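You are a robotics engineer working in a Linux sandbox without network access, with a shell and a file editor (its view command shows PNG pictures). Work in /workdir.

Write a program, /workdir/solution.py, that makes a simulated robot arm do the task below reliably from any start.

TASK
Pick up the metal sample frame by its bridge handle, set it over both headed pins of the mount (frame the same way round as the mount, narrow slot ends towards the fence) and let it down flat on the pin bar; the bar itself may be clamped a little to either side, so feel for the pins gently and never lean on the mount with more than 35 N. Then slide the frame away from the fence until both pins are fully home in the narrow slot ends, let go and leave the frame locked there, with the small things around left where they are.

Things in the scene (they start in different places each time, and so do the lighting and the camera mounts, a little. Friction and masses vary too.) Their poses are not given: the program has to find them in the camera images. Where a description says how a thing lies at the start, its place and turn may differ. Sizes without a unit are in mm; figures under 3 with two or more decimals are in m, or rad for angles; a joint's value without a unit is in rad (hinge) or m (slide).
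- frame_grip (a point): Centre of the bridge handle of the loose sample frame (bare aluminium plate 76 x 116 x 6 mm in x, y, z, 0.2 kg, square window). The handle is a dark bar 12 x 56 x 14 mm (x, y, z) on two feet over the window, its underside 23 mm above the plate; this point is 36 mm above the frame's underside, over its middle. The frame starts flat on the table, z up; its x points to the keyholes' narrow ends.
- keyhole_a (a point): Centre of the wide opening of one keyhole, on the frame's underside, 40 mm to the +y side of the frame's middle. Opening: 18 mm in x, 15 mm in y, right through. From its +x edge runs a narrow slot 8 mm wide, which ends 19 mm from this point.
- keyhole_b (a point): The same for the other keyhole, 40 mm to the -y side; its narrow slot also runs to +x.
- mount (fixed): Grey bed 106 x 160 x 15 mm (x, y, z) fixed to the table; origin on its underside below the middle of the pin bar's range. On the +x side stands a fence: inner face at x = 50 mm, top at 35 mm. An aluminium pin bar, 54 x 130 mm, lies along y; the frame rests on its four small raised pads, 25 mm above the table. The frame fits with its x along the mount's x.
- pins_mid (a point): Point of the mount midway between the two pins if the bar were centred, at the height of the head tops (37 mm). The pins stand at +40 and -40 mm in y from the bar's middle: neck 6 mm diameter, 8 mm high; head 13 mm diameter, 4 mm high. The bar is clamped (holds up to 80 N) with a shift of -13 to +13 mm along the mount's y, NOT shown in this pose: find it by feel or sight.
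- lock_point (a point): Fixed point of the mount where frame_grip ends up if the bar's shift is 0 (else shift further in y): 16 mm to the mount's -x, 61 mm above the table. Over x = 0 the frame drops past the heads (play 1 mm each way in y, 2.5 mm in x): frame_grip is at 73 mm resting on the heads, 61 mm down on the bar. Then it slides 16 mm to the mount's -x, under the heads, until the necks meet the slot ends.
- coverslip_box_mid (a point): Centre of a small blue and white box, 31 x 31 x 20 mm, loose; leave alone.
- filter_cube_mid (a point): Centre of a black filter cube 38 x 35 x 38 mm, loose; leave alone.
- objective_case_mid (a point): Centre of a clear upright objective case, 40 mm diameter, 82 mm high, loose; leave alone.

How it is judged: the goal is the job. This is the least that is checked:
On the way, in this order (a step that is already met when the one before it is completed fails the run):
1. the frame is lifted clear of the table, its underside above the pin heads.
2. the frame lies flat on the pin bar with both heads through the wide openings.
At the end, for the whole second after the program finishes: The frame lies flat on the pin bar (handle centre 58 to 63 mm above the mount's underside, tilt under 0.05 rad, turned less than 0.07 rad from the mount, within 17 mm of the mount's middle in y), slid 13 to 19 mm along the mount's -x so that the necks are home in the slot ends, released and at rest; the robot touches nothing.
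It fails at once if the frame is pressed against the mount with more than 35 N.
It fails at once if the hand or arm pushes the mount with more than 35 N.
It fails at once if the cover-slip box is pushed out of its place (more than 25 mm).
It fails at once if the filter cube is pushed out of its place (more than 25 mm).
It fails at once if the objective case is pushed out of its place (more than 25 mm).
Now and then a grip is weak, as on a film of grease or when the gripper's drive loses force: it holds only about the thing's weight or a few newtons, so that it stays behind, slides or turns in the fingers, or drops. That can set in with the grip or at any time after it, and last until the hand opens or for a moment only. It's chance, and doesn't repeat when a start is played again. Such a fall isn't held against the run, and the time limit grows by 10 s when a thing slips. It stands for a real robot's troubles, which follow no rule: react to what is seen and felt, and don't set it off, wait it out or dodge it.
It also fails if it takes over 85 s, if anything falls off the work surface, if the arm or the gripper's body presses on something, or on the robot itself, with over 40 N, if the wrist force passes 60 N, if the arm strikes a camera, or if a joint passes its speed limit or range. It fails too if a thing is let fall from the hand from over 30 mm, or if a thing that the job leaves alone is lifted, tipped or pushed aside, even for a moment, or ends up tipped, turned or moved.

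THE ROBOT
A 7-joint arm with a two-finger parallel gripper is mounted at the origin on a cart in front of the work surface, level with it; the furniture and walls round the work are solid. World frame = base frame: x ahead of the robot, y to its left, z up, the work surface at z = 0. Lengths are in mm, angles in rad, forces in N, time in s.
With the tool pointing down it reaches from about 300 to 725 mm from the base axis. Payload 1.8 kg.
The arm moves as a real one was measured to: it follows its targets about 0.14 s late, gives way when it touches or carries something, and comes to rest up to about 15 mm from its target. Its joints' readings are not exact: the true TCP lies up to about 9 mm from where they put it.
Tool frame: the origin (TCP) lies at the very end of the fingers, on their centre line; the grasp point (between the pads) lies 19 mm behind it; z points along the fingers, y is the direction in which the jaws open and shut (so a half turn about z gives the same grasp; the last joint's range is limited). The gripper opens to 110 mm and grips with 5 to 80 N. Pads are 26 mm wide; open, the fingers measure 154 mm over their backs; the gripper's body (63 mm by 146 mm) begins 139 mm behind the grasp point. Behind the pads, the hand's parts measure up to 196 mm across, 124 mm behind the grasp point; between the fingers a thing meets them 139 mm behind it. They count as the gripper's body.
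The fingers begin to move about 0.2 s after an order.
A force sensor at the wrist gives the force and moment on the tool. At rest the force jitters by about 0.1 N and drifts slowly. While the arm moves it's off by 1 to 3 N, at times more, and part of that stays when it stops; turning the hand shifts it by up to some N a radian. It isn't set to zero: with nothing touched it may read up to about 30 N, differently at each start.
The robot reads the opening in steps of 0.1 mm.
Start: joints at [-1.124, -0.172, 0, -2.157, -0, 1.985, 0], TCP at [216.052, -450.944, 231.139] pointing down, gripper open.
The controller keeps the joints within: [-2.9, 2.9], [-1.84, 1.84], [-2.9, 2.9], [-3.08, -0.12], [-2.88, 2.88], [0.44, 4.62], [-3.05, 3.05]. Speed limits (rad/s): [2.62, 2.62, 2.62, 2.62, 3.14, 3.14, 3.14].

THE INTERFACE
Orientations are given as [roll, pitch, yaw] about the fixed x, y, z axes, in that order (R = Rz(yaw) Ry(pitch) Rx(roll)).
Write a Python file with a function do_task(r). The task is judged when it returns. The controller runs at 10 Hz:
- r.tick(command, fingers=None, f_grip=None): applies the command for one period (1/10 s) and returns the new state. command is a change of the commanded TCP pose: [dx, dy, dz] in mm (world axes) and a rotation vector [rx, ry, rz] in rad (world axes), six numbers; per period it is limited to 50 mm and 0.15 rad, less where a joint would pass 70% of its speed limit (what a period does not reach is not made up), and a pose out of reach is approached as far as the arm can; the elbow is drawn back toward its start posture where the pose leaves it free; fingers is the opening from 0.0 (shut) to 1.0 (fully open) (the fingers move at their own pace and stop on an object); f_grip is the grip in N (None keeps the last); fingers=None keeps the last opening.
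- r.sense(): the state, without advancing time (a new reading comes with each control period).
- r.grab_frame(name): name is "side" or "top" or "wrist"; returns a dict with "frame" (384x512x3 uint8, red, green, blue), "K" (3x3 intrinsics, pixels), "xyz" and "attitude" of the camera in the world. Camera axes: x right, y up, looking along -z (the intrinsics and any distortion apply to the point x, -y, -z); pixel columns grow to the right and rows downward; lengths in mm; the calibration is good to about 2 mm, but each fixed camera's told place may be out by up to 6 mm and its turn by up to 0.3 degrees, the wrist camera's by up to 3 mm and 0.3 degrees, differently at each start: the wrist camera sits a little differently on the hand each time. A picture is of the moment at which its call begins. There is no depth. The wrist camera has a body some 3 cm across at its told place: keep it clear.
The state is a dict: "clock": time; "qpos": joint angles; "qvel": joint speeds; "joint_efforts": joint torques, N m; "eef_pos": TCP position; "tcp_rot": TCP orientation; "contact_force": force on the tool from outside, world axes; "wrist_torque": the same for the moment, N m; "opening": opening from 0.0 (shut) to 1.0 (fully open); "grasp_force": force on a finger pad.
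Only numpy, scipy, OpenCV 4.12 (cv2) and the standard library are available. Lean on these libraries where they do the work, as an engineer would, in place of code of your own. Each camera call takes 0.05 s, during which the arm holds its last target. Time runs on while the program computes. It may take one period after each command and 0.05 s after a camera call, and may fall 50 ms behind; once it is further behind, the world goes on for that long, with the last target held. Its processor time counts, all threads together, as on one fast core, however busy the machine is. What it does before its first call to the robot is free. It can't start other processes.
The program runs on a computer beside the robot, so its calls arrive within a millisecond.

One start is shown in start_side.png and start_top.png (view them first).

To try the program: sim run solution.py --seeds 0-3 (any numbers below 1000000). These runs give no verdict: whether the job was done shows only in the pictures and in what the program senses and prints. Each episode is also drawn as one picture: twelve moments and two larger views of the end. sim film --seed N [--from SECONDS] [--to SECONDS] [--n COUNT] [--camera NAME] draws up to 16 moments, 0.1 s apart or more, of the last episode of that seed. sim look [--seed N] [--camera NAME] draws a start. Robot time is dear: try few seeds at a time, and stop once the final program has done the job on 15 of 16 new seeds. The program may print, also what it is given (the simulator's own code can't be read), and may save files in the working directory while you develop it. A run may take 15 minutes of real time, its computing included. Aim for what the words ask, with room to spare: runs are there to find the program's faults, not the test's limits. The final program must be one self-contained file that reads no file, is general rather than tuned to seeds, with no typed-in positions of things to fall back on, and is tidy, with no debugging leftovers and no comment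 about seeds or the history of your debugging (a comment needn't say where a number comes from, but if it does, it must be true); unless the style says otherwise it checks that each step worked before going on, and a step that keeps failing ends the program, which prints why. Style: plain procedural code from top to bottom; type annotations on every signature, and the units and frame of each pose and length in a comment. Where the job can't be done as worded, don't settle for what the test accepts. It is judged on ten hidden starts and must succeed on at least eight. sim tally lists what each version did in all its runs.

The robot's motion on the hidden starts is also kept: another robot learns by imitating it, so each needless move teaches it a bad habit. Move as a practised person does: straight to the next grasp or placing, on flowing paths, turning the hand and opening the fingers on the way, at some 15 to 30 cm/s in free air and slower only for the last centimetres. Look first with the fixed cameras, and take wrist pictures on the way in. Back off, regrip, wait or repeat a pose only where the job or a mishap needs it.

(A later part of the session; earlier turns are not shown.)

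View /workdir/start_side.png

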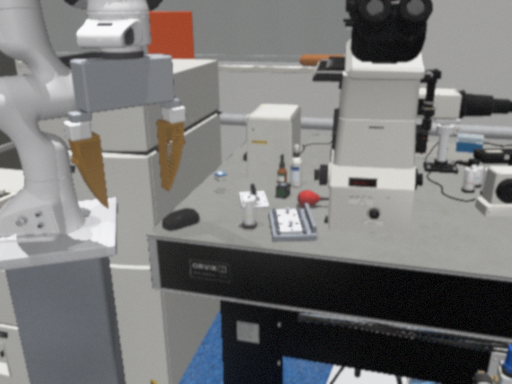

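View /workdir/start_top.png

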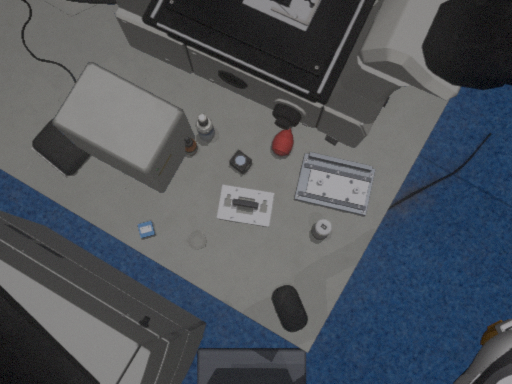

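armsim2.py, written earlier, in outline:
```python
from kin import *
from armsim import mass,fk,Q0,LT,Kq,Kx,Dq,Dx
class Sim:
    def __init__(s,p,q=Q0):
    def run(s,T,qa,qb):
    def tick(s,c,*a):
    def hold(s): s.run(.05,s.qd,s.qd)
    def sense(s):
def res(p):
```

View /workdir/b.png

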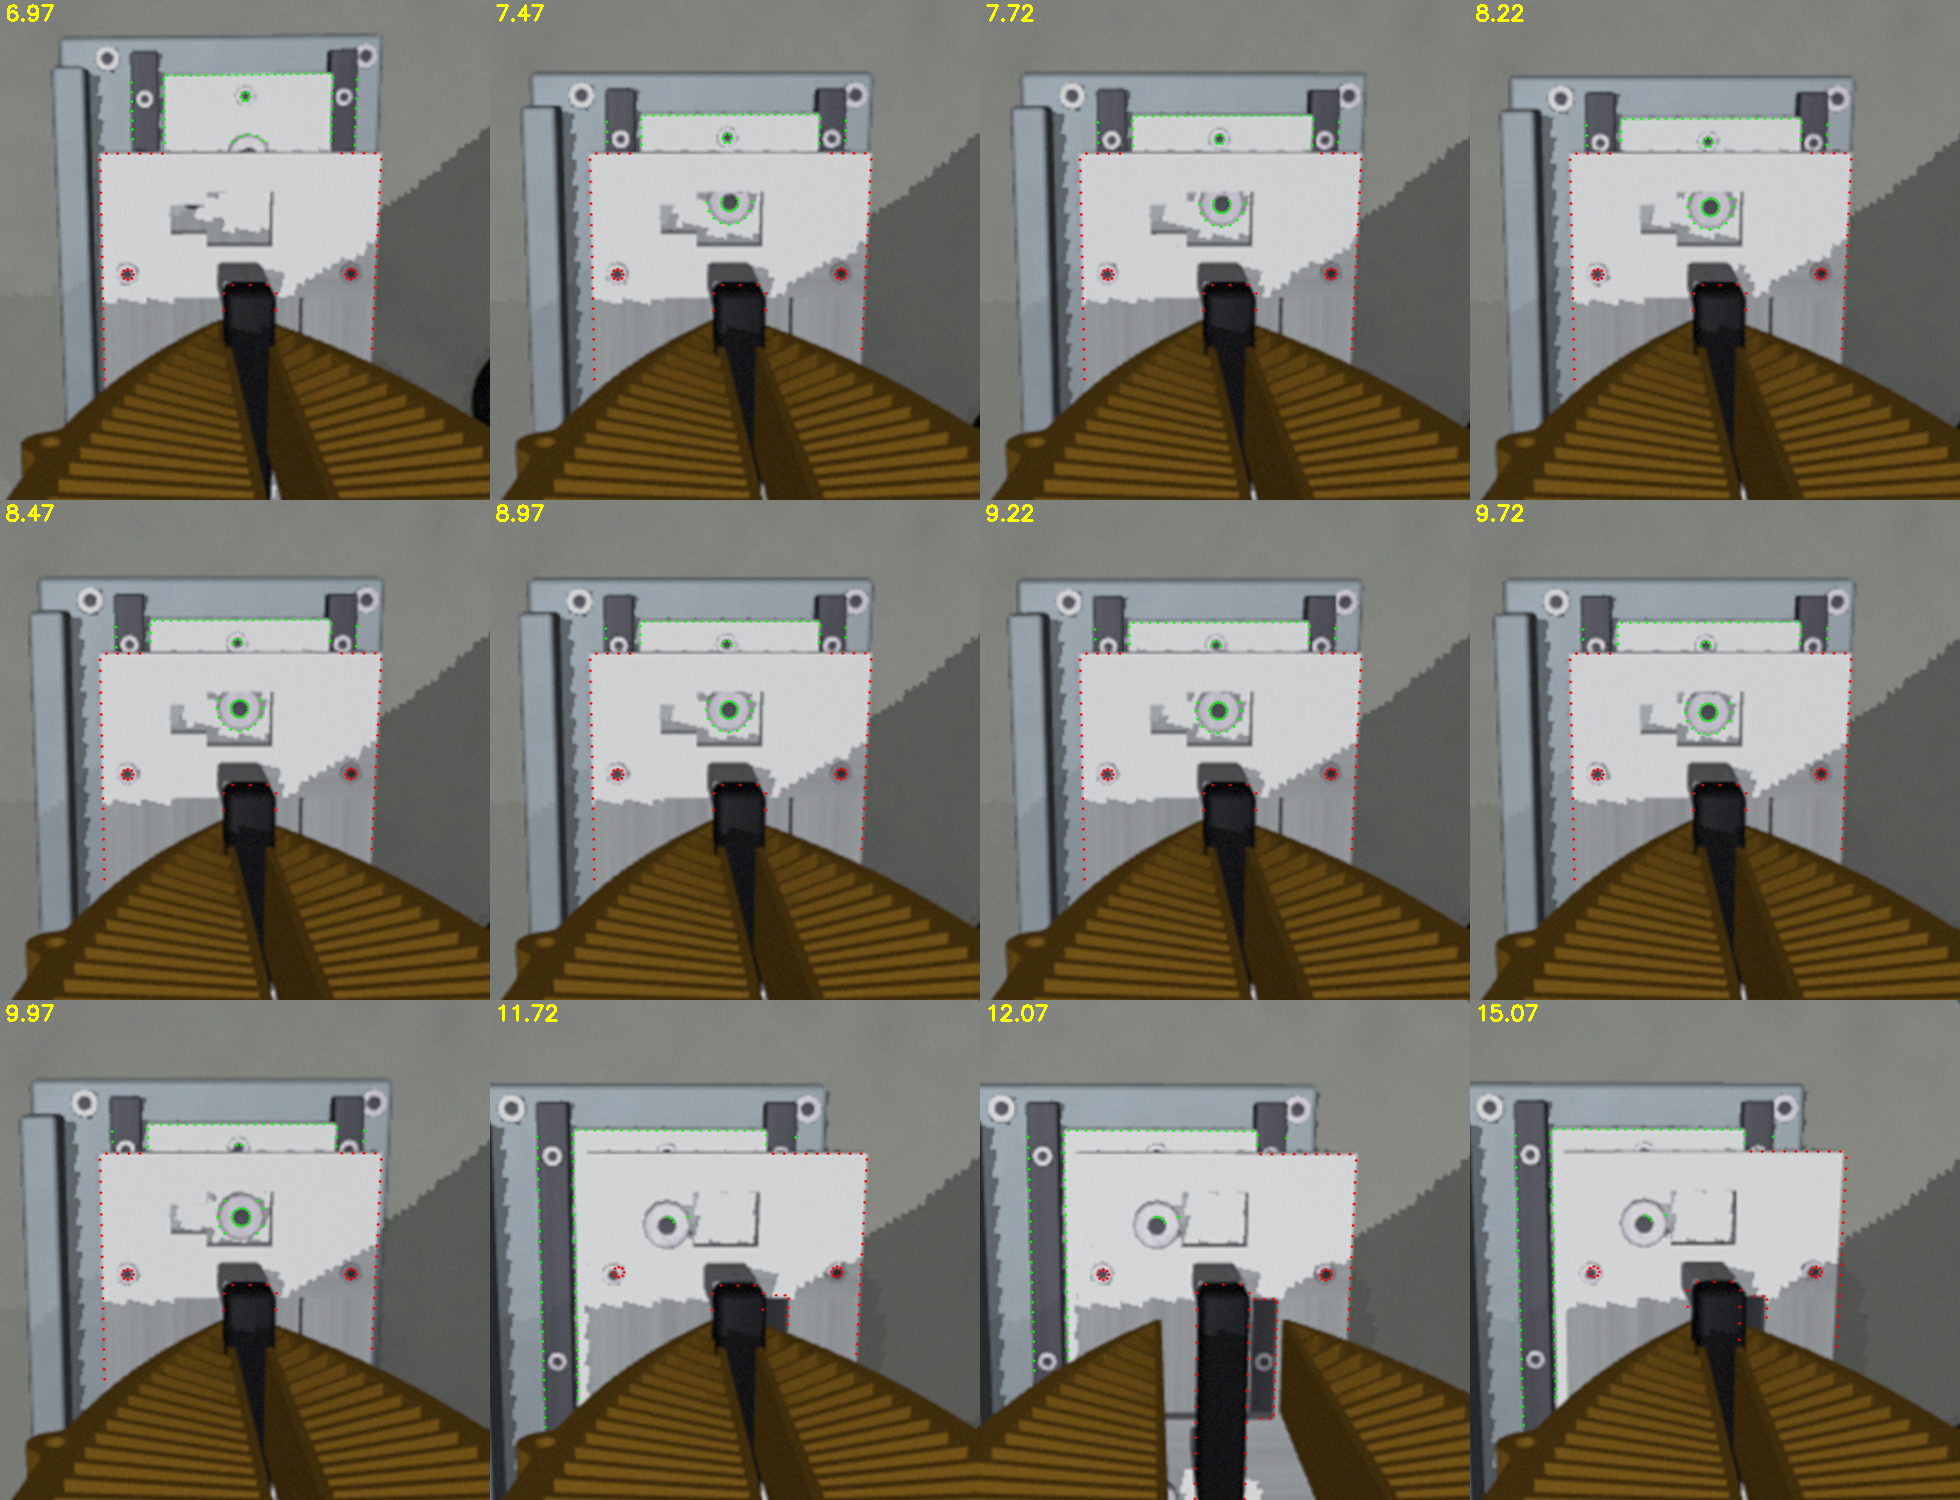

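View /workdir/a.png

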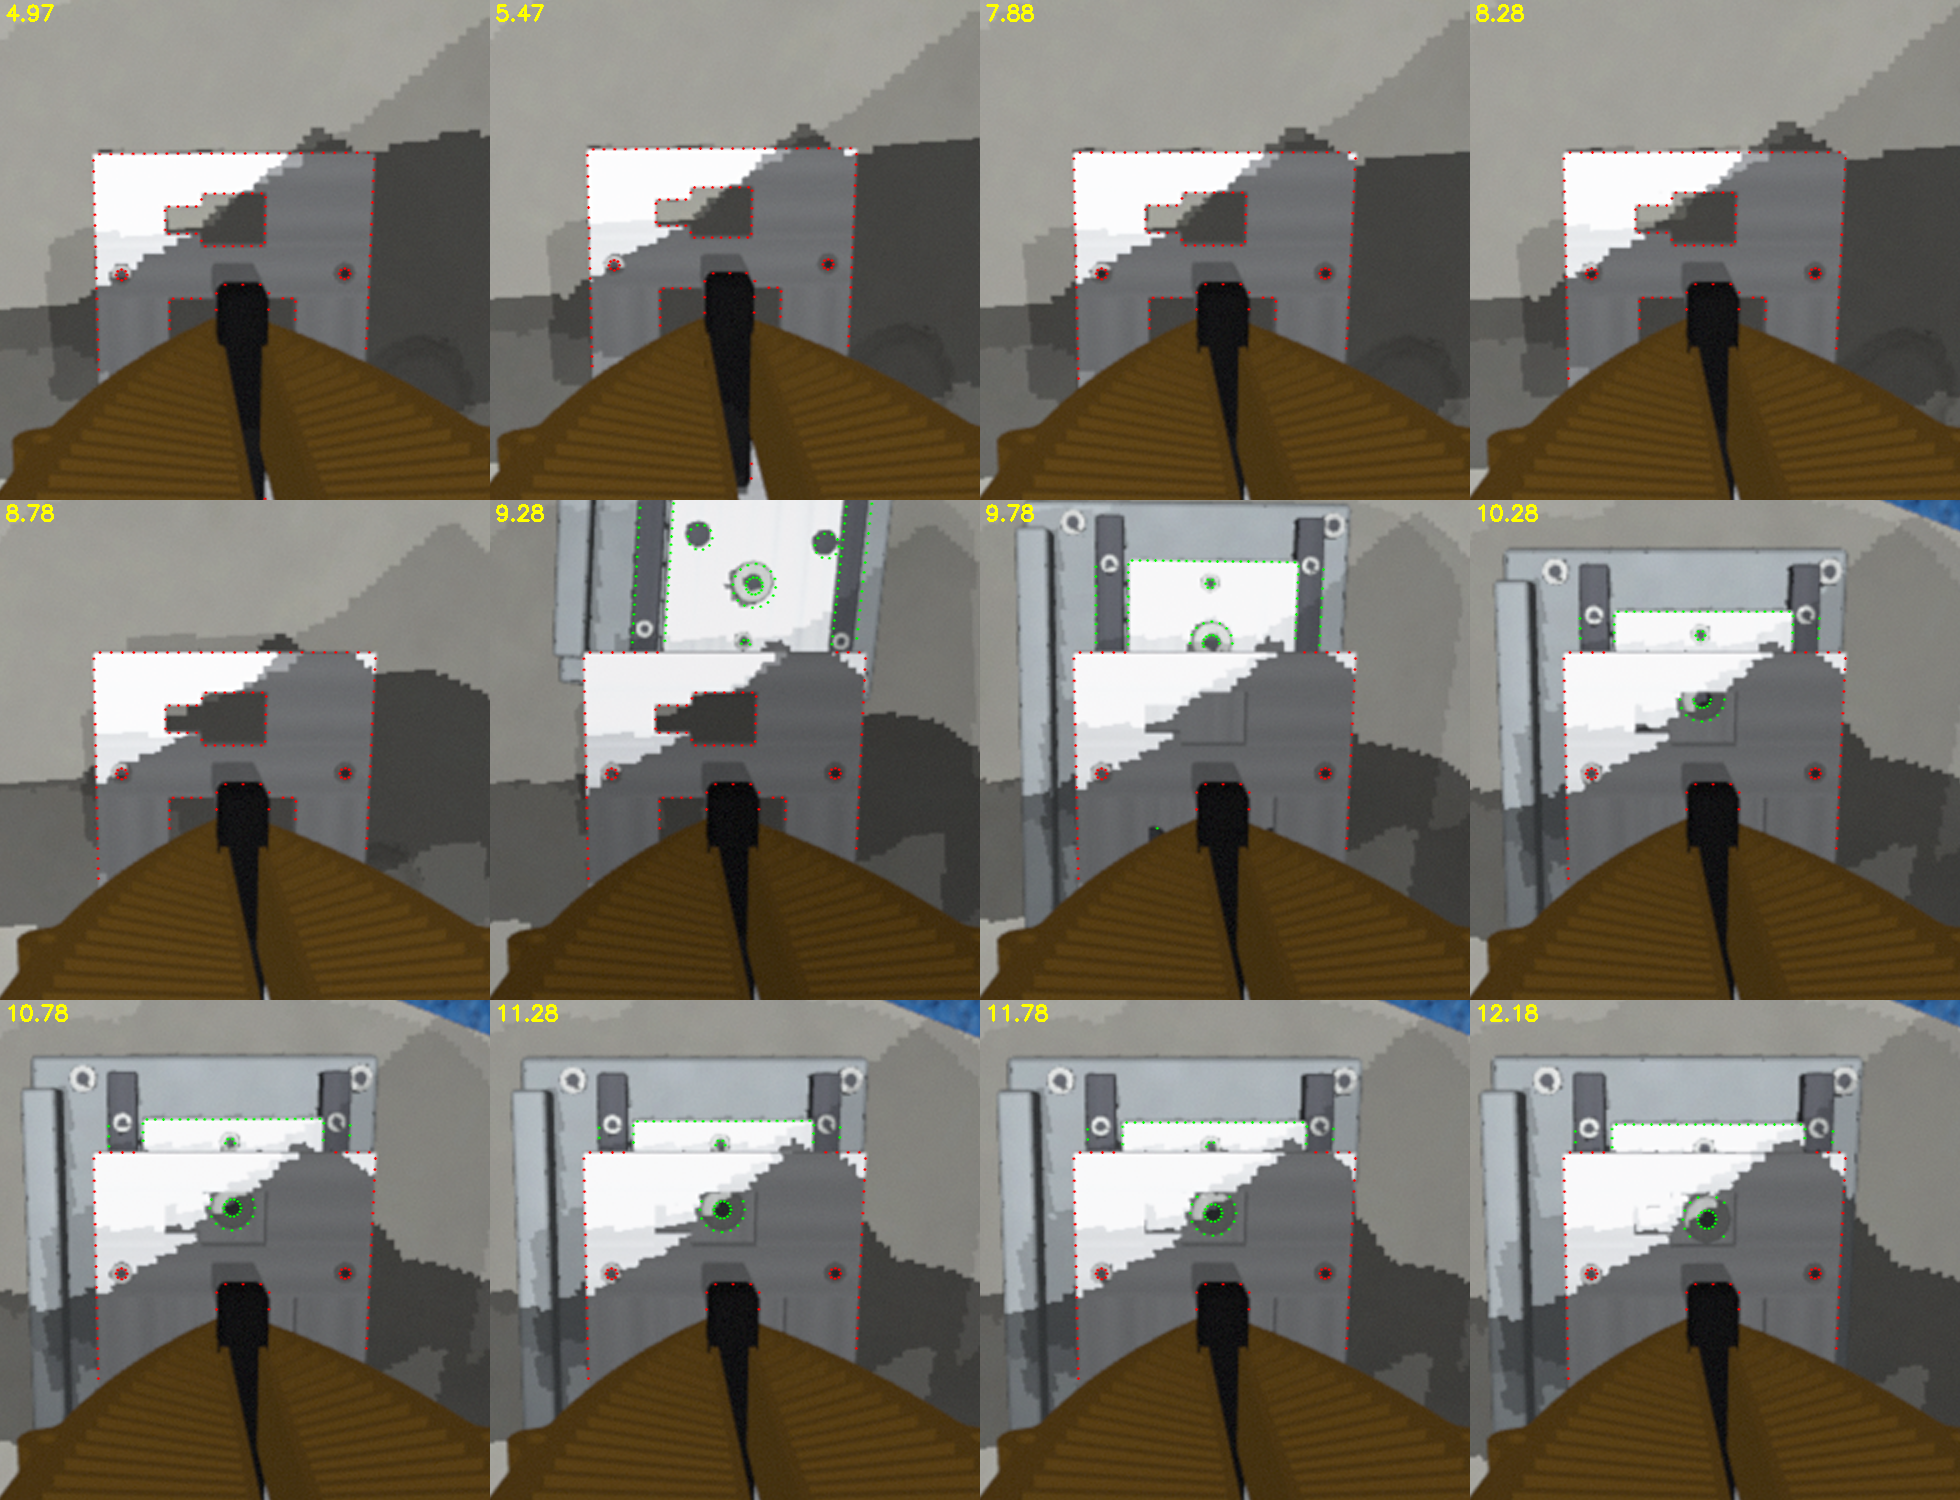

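```bash
cd /workdir; cat > t5.py <<'E'
import armsim2 as A,pickle,numpy as np
from scipy.optimize import least_squares
from multiprocessing import Pool
np.set_printoptions(precision=2,suppress=True,linewidth=200)
p=np.load('d/p2.npy')
def one(k):
    L=pickle.load(open(f'd/r{k}.pk','rb'))[0];o=[]
    for l in L:
        if l['ph']=='seat' and l['rel'][2]<39 or l['ph'] not in('survey','pick','carry','seat','line_up'):break
        o.append((l['c'],l['s'],2*(l['ph'] not in('pick','survey'))))
    A.LS=[o];idx=[0,1,2,3,4,6,7,8,9,24]
    def f(x): q=p.copy();q[idx]=x;return A.res(q)
    r0=f(p[idx]).reshape(-1,10);r=least_squares(f,p[idx],diff_step=.03,max_nfev=8,loss='soft_l1')
    return k,r.x,r0.std(0)[:3],r.fun.reshape(-1,10).std(0)[:3],r0[-14:,1]
print(p[[0,1,2,3,4,6,7,8,9,24]])
for r in Pool(4).map(one,[1,2,4,5,6,8,9,10]): print(*r)
E
OMP_NUM_THREADS=1 OPENBLAS_NUM_THREADS=1 python3 t5.py; python3 - <<'E'
import pickle,numpy as np
np.set_printoptions(precision=2,suppress=True,linewidth=200)
L=pickle.load(open('/workdir/d/r6.pk','rb'))[0]
for l in L:
    if 6.8<l['s']['clock']<9.4: print(round(l['s']['clock'],2),(l['cmd']-l['ref'])*[1,1,1,100,100,100],round(l['s']['eef_pos'][1]-l['ref'][1],1),l['s']['qpos'][[0,2,4,6]]*1000)
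E
```

```text
[ 1.02  1.28  0.46  0.9   0.84  0.37  0.6   1.02 -0.19  2.7 ]
1 [1.84 1.31 0.5  0.88 0.81 0.37 1.19 0.99 0.11 2.23] [0.28 0.61 0.7 ] [0.31 0.6  0.67] [ 0.36 -0.04  0.08 -0.32 -0.23 -0.29 -0.03 -0.1  -0.06  0.22  0.43  0.41  0.24  0.27]
2 [ 1.07  1.23  0.45  0.88  0.84  0.38  0.84  0.93 -0.34  3.29] [0.43 0.56 0.36] [0.42 0.36 0.4 ] [-0.58 -0.84 -0.47 -0.56 -0.2  -0.25 -0.16 -0.17 -0.18 -0.21 -0.51 -0.18 -0.1   0.74]
4 [ 1.15  1.29  0.49  0.89  0.86  0.38  0.82  0.98 -0.44  2.75] [0.43 0.58 0.46] [0.38 0.53 0.45] [ 0.   -0.02 -0.02 -0.03 -0.18 -0.39 -0.48 -0.46 -0.47 -0.5  -0.51 -0.5  -0.5  -0.49]
5 [3.67 1.31 0.49 0.95 0.8  0.35 2.93 0.83 0.21 1.8 ] [0.31 0.48 0.54] [0.4  0.38 0.43] [-0.49 -0.23  0.25  0.51  0.46  0.73  0.78  0.62  0.4   0.5   0.62  0.47  0.51  0.68]
6 [ 1.09  1.32  0.45  0.91  0.89  0.37  0.83  1.   -0.54  3.01] [0.41 0.63 0.53] [0.32 0.58 0.5 ] [-0.18 -0.16 -0.16 -0.14 -0.13 -0.12 -0.12 -0.11 -0.09 -0.07 -0.04 -0.06 -0.1  -0.12]
8 [ 1.23  1.3   0.5   0.88  0.88  0.37  1.01  1.06 -0.62  3.14] [0.46 0.78 0.66] [0.37 0.71 0.63] [-0.1  -0.18 -0.53 -0.75 -0.9  -0.9  -0.9  -0.95 -1.   -1.01 -1.05 -1.08 -1.13 -1.17]
9 [ 3.1   1.26  0.43  0.98  0.82  0.37  2.53  0.88 -0.1   2.33] [0.7  0.61 1.01] [0.63 0.5  1.  ] [ 0.58  0.76  1.3   0.9   0.58 -0.32 -0.6  -0.57 -0.46 -0.19 -0.14 -0.13 -0.14 -0.11]
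10 [ 2.35  1.25  0.51  0.91  0.82  0.36  1.87  0.91 -0.04  2.36] [0.37 0.42 0.49] [0.39 0.41 0.48] [ 0.03  0.09 -0.33 -0.38 -0.34 -0.15  0.04  0.02 -0.01 -0.    0.04  0.01 -0.03 -0.03]
6.87 [ -1.61 -17.42   1.49   1.08  -0.61   2.19] 0.1 [-181.95   23.85   -2.79 1186.65]
6.97 [  0.84 -13.79  -1.52   0.82  -0.76   2.06] 1.2 [-191.97    8.67   -2.79 1153.17]
7.12 [ 1.38 -5.12 -4.67  1.   -0.69  1.44] 1.3 [-201.59   -4.92   -2.79 1123.72]
7.22 [ 1.3  -3.21 -4.97  1.   -0.85  1.01] 1.4 [-203.32   -7.81   -2.79 1117.89]
7.37 [ 2.48 -4.02 -1.18  1.09 -0.85  1.24] 1.7 [-203.33   -8.     -2.8  1117.75]
7.47 [ 3.82 -4.56  1.71  1.24 -0.83  1.22] 2.1 [-203.33   -8.01   -2.79 1116.56]
7.62 [-0.06 -3.75  5.51  0.77 -0.68  1.13] 2.7 [-203.34   -8.02   -2.8  1115.15]
7.72 [ 0.02 -4.16  5.92  0.97 -0.76  1.18] 2.9 [-203.34   -8.2    -2.79 1114.42]
7.87 [-0.42 -4.32  5.79  0.77 -0.8   1.02] 2.5 [-203.43   -9.15   -2.79 1112.75]
7.97 [-0.39 -4.37  5.96  0.84 -0.8   0.95] 2.3 [-203.69   -9.43   -2.79 1112.72]
8.12 [-0.73 -4.19  5.84  0.74 -0.74  0.98] 2.2 [-204.     -9.47   -2.79 1112.72]
8.22 [-0.76 -4.75  6.07  0.84 -0.84  0.93] 2.1 [-204.06   -9.47   -2.8  1112.71]
8.37 [-0.93 -5.02  5.95  0.8  -0.83  0.97] 1.9 [-204.54   -9.49   -2.8  1112.68]
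8.47 [-0.77 -5.02  5.88  0.83 -0.81  0.97] 1.7 [-204.95   -9.58   -2.79 1112.36]
8.62 [-0.84 -5.12  5.89  0.78 -0.9   1.08] 1.5 [-205.44   -9.63   -2.79 1111.84]
8.72 [-0.76 -5.56  5.79  0.81 -0.97  1.03] 1.4 [-205.48   -9.64   -2.8  1111.63]
8.87 [-0.81 -5.44  5.91  0.84 -0.92  1.03] 1.4 [-205.62   -9.63   -2.8  1111.56]
8.97 [-0.97 -5.7   5.75  0.79 -0.91  0.98] 1.3 [-205.79   -9.63   -2.8  1111.34]
9.12 [-1.21 -5.78  5.56  0.75 -0.98  0.97] 1.1 [-206.23   -9.63   -2.79 1111.26]
9.22 [-0.97 -5.62  4.73  0.77 -0.97  0.96] 1.0 [-206.4    -9.63   -2.79 1111.25]
9.37 [ 0.43 -6.13  1.96  0.9  -1.1   1.09] 1.0 [-206.41   -9.63   -2.8  1111.25]
```

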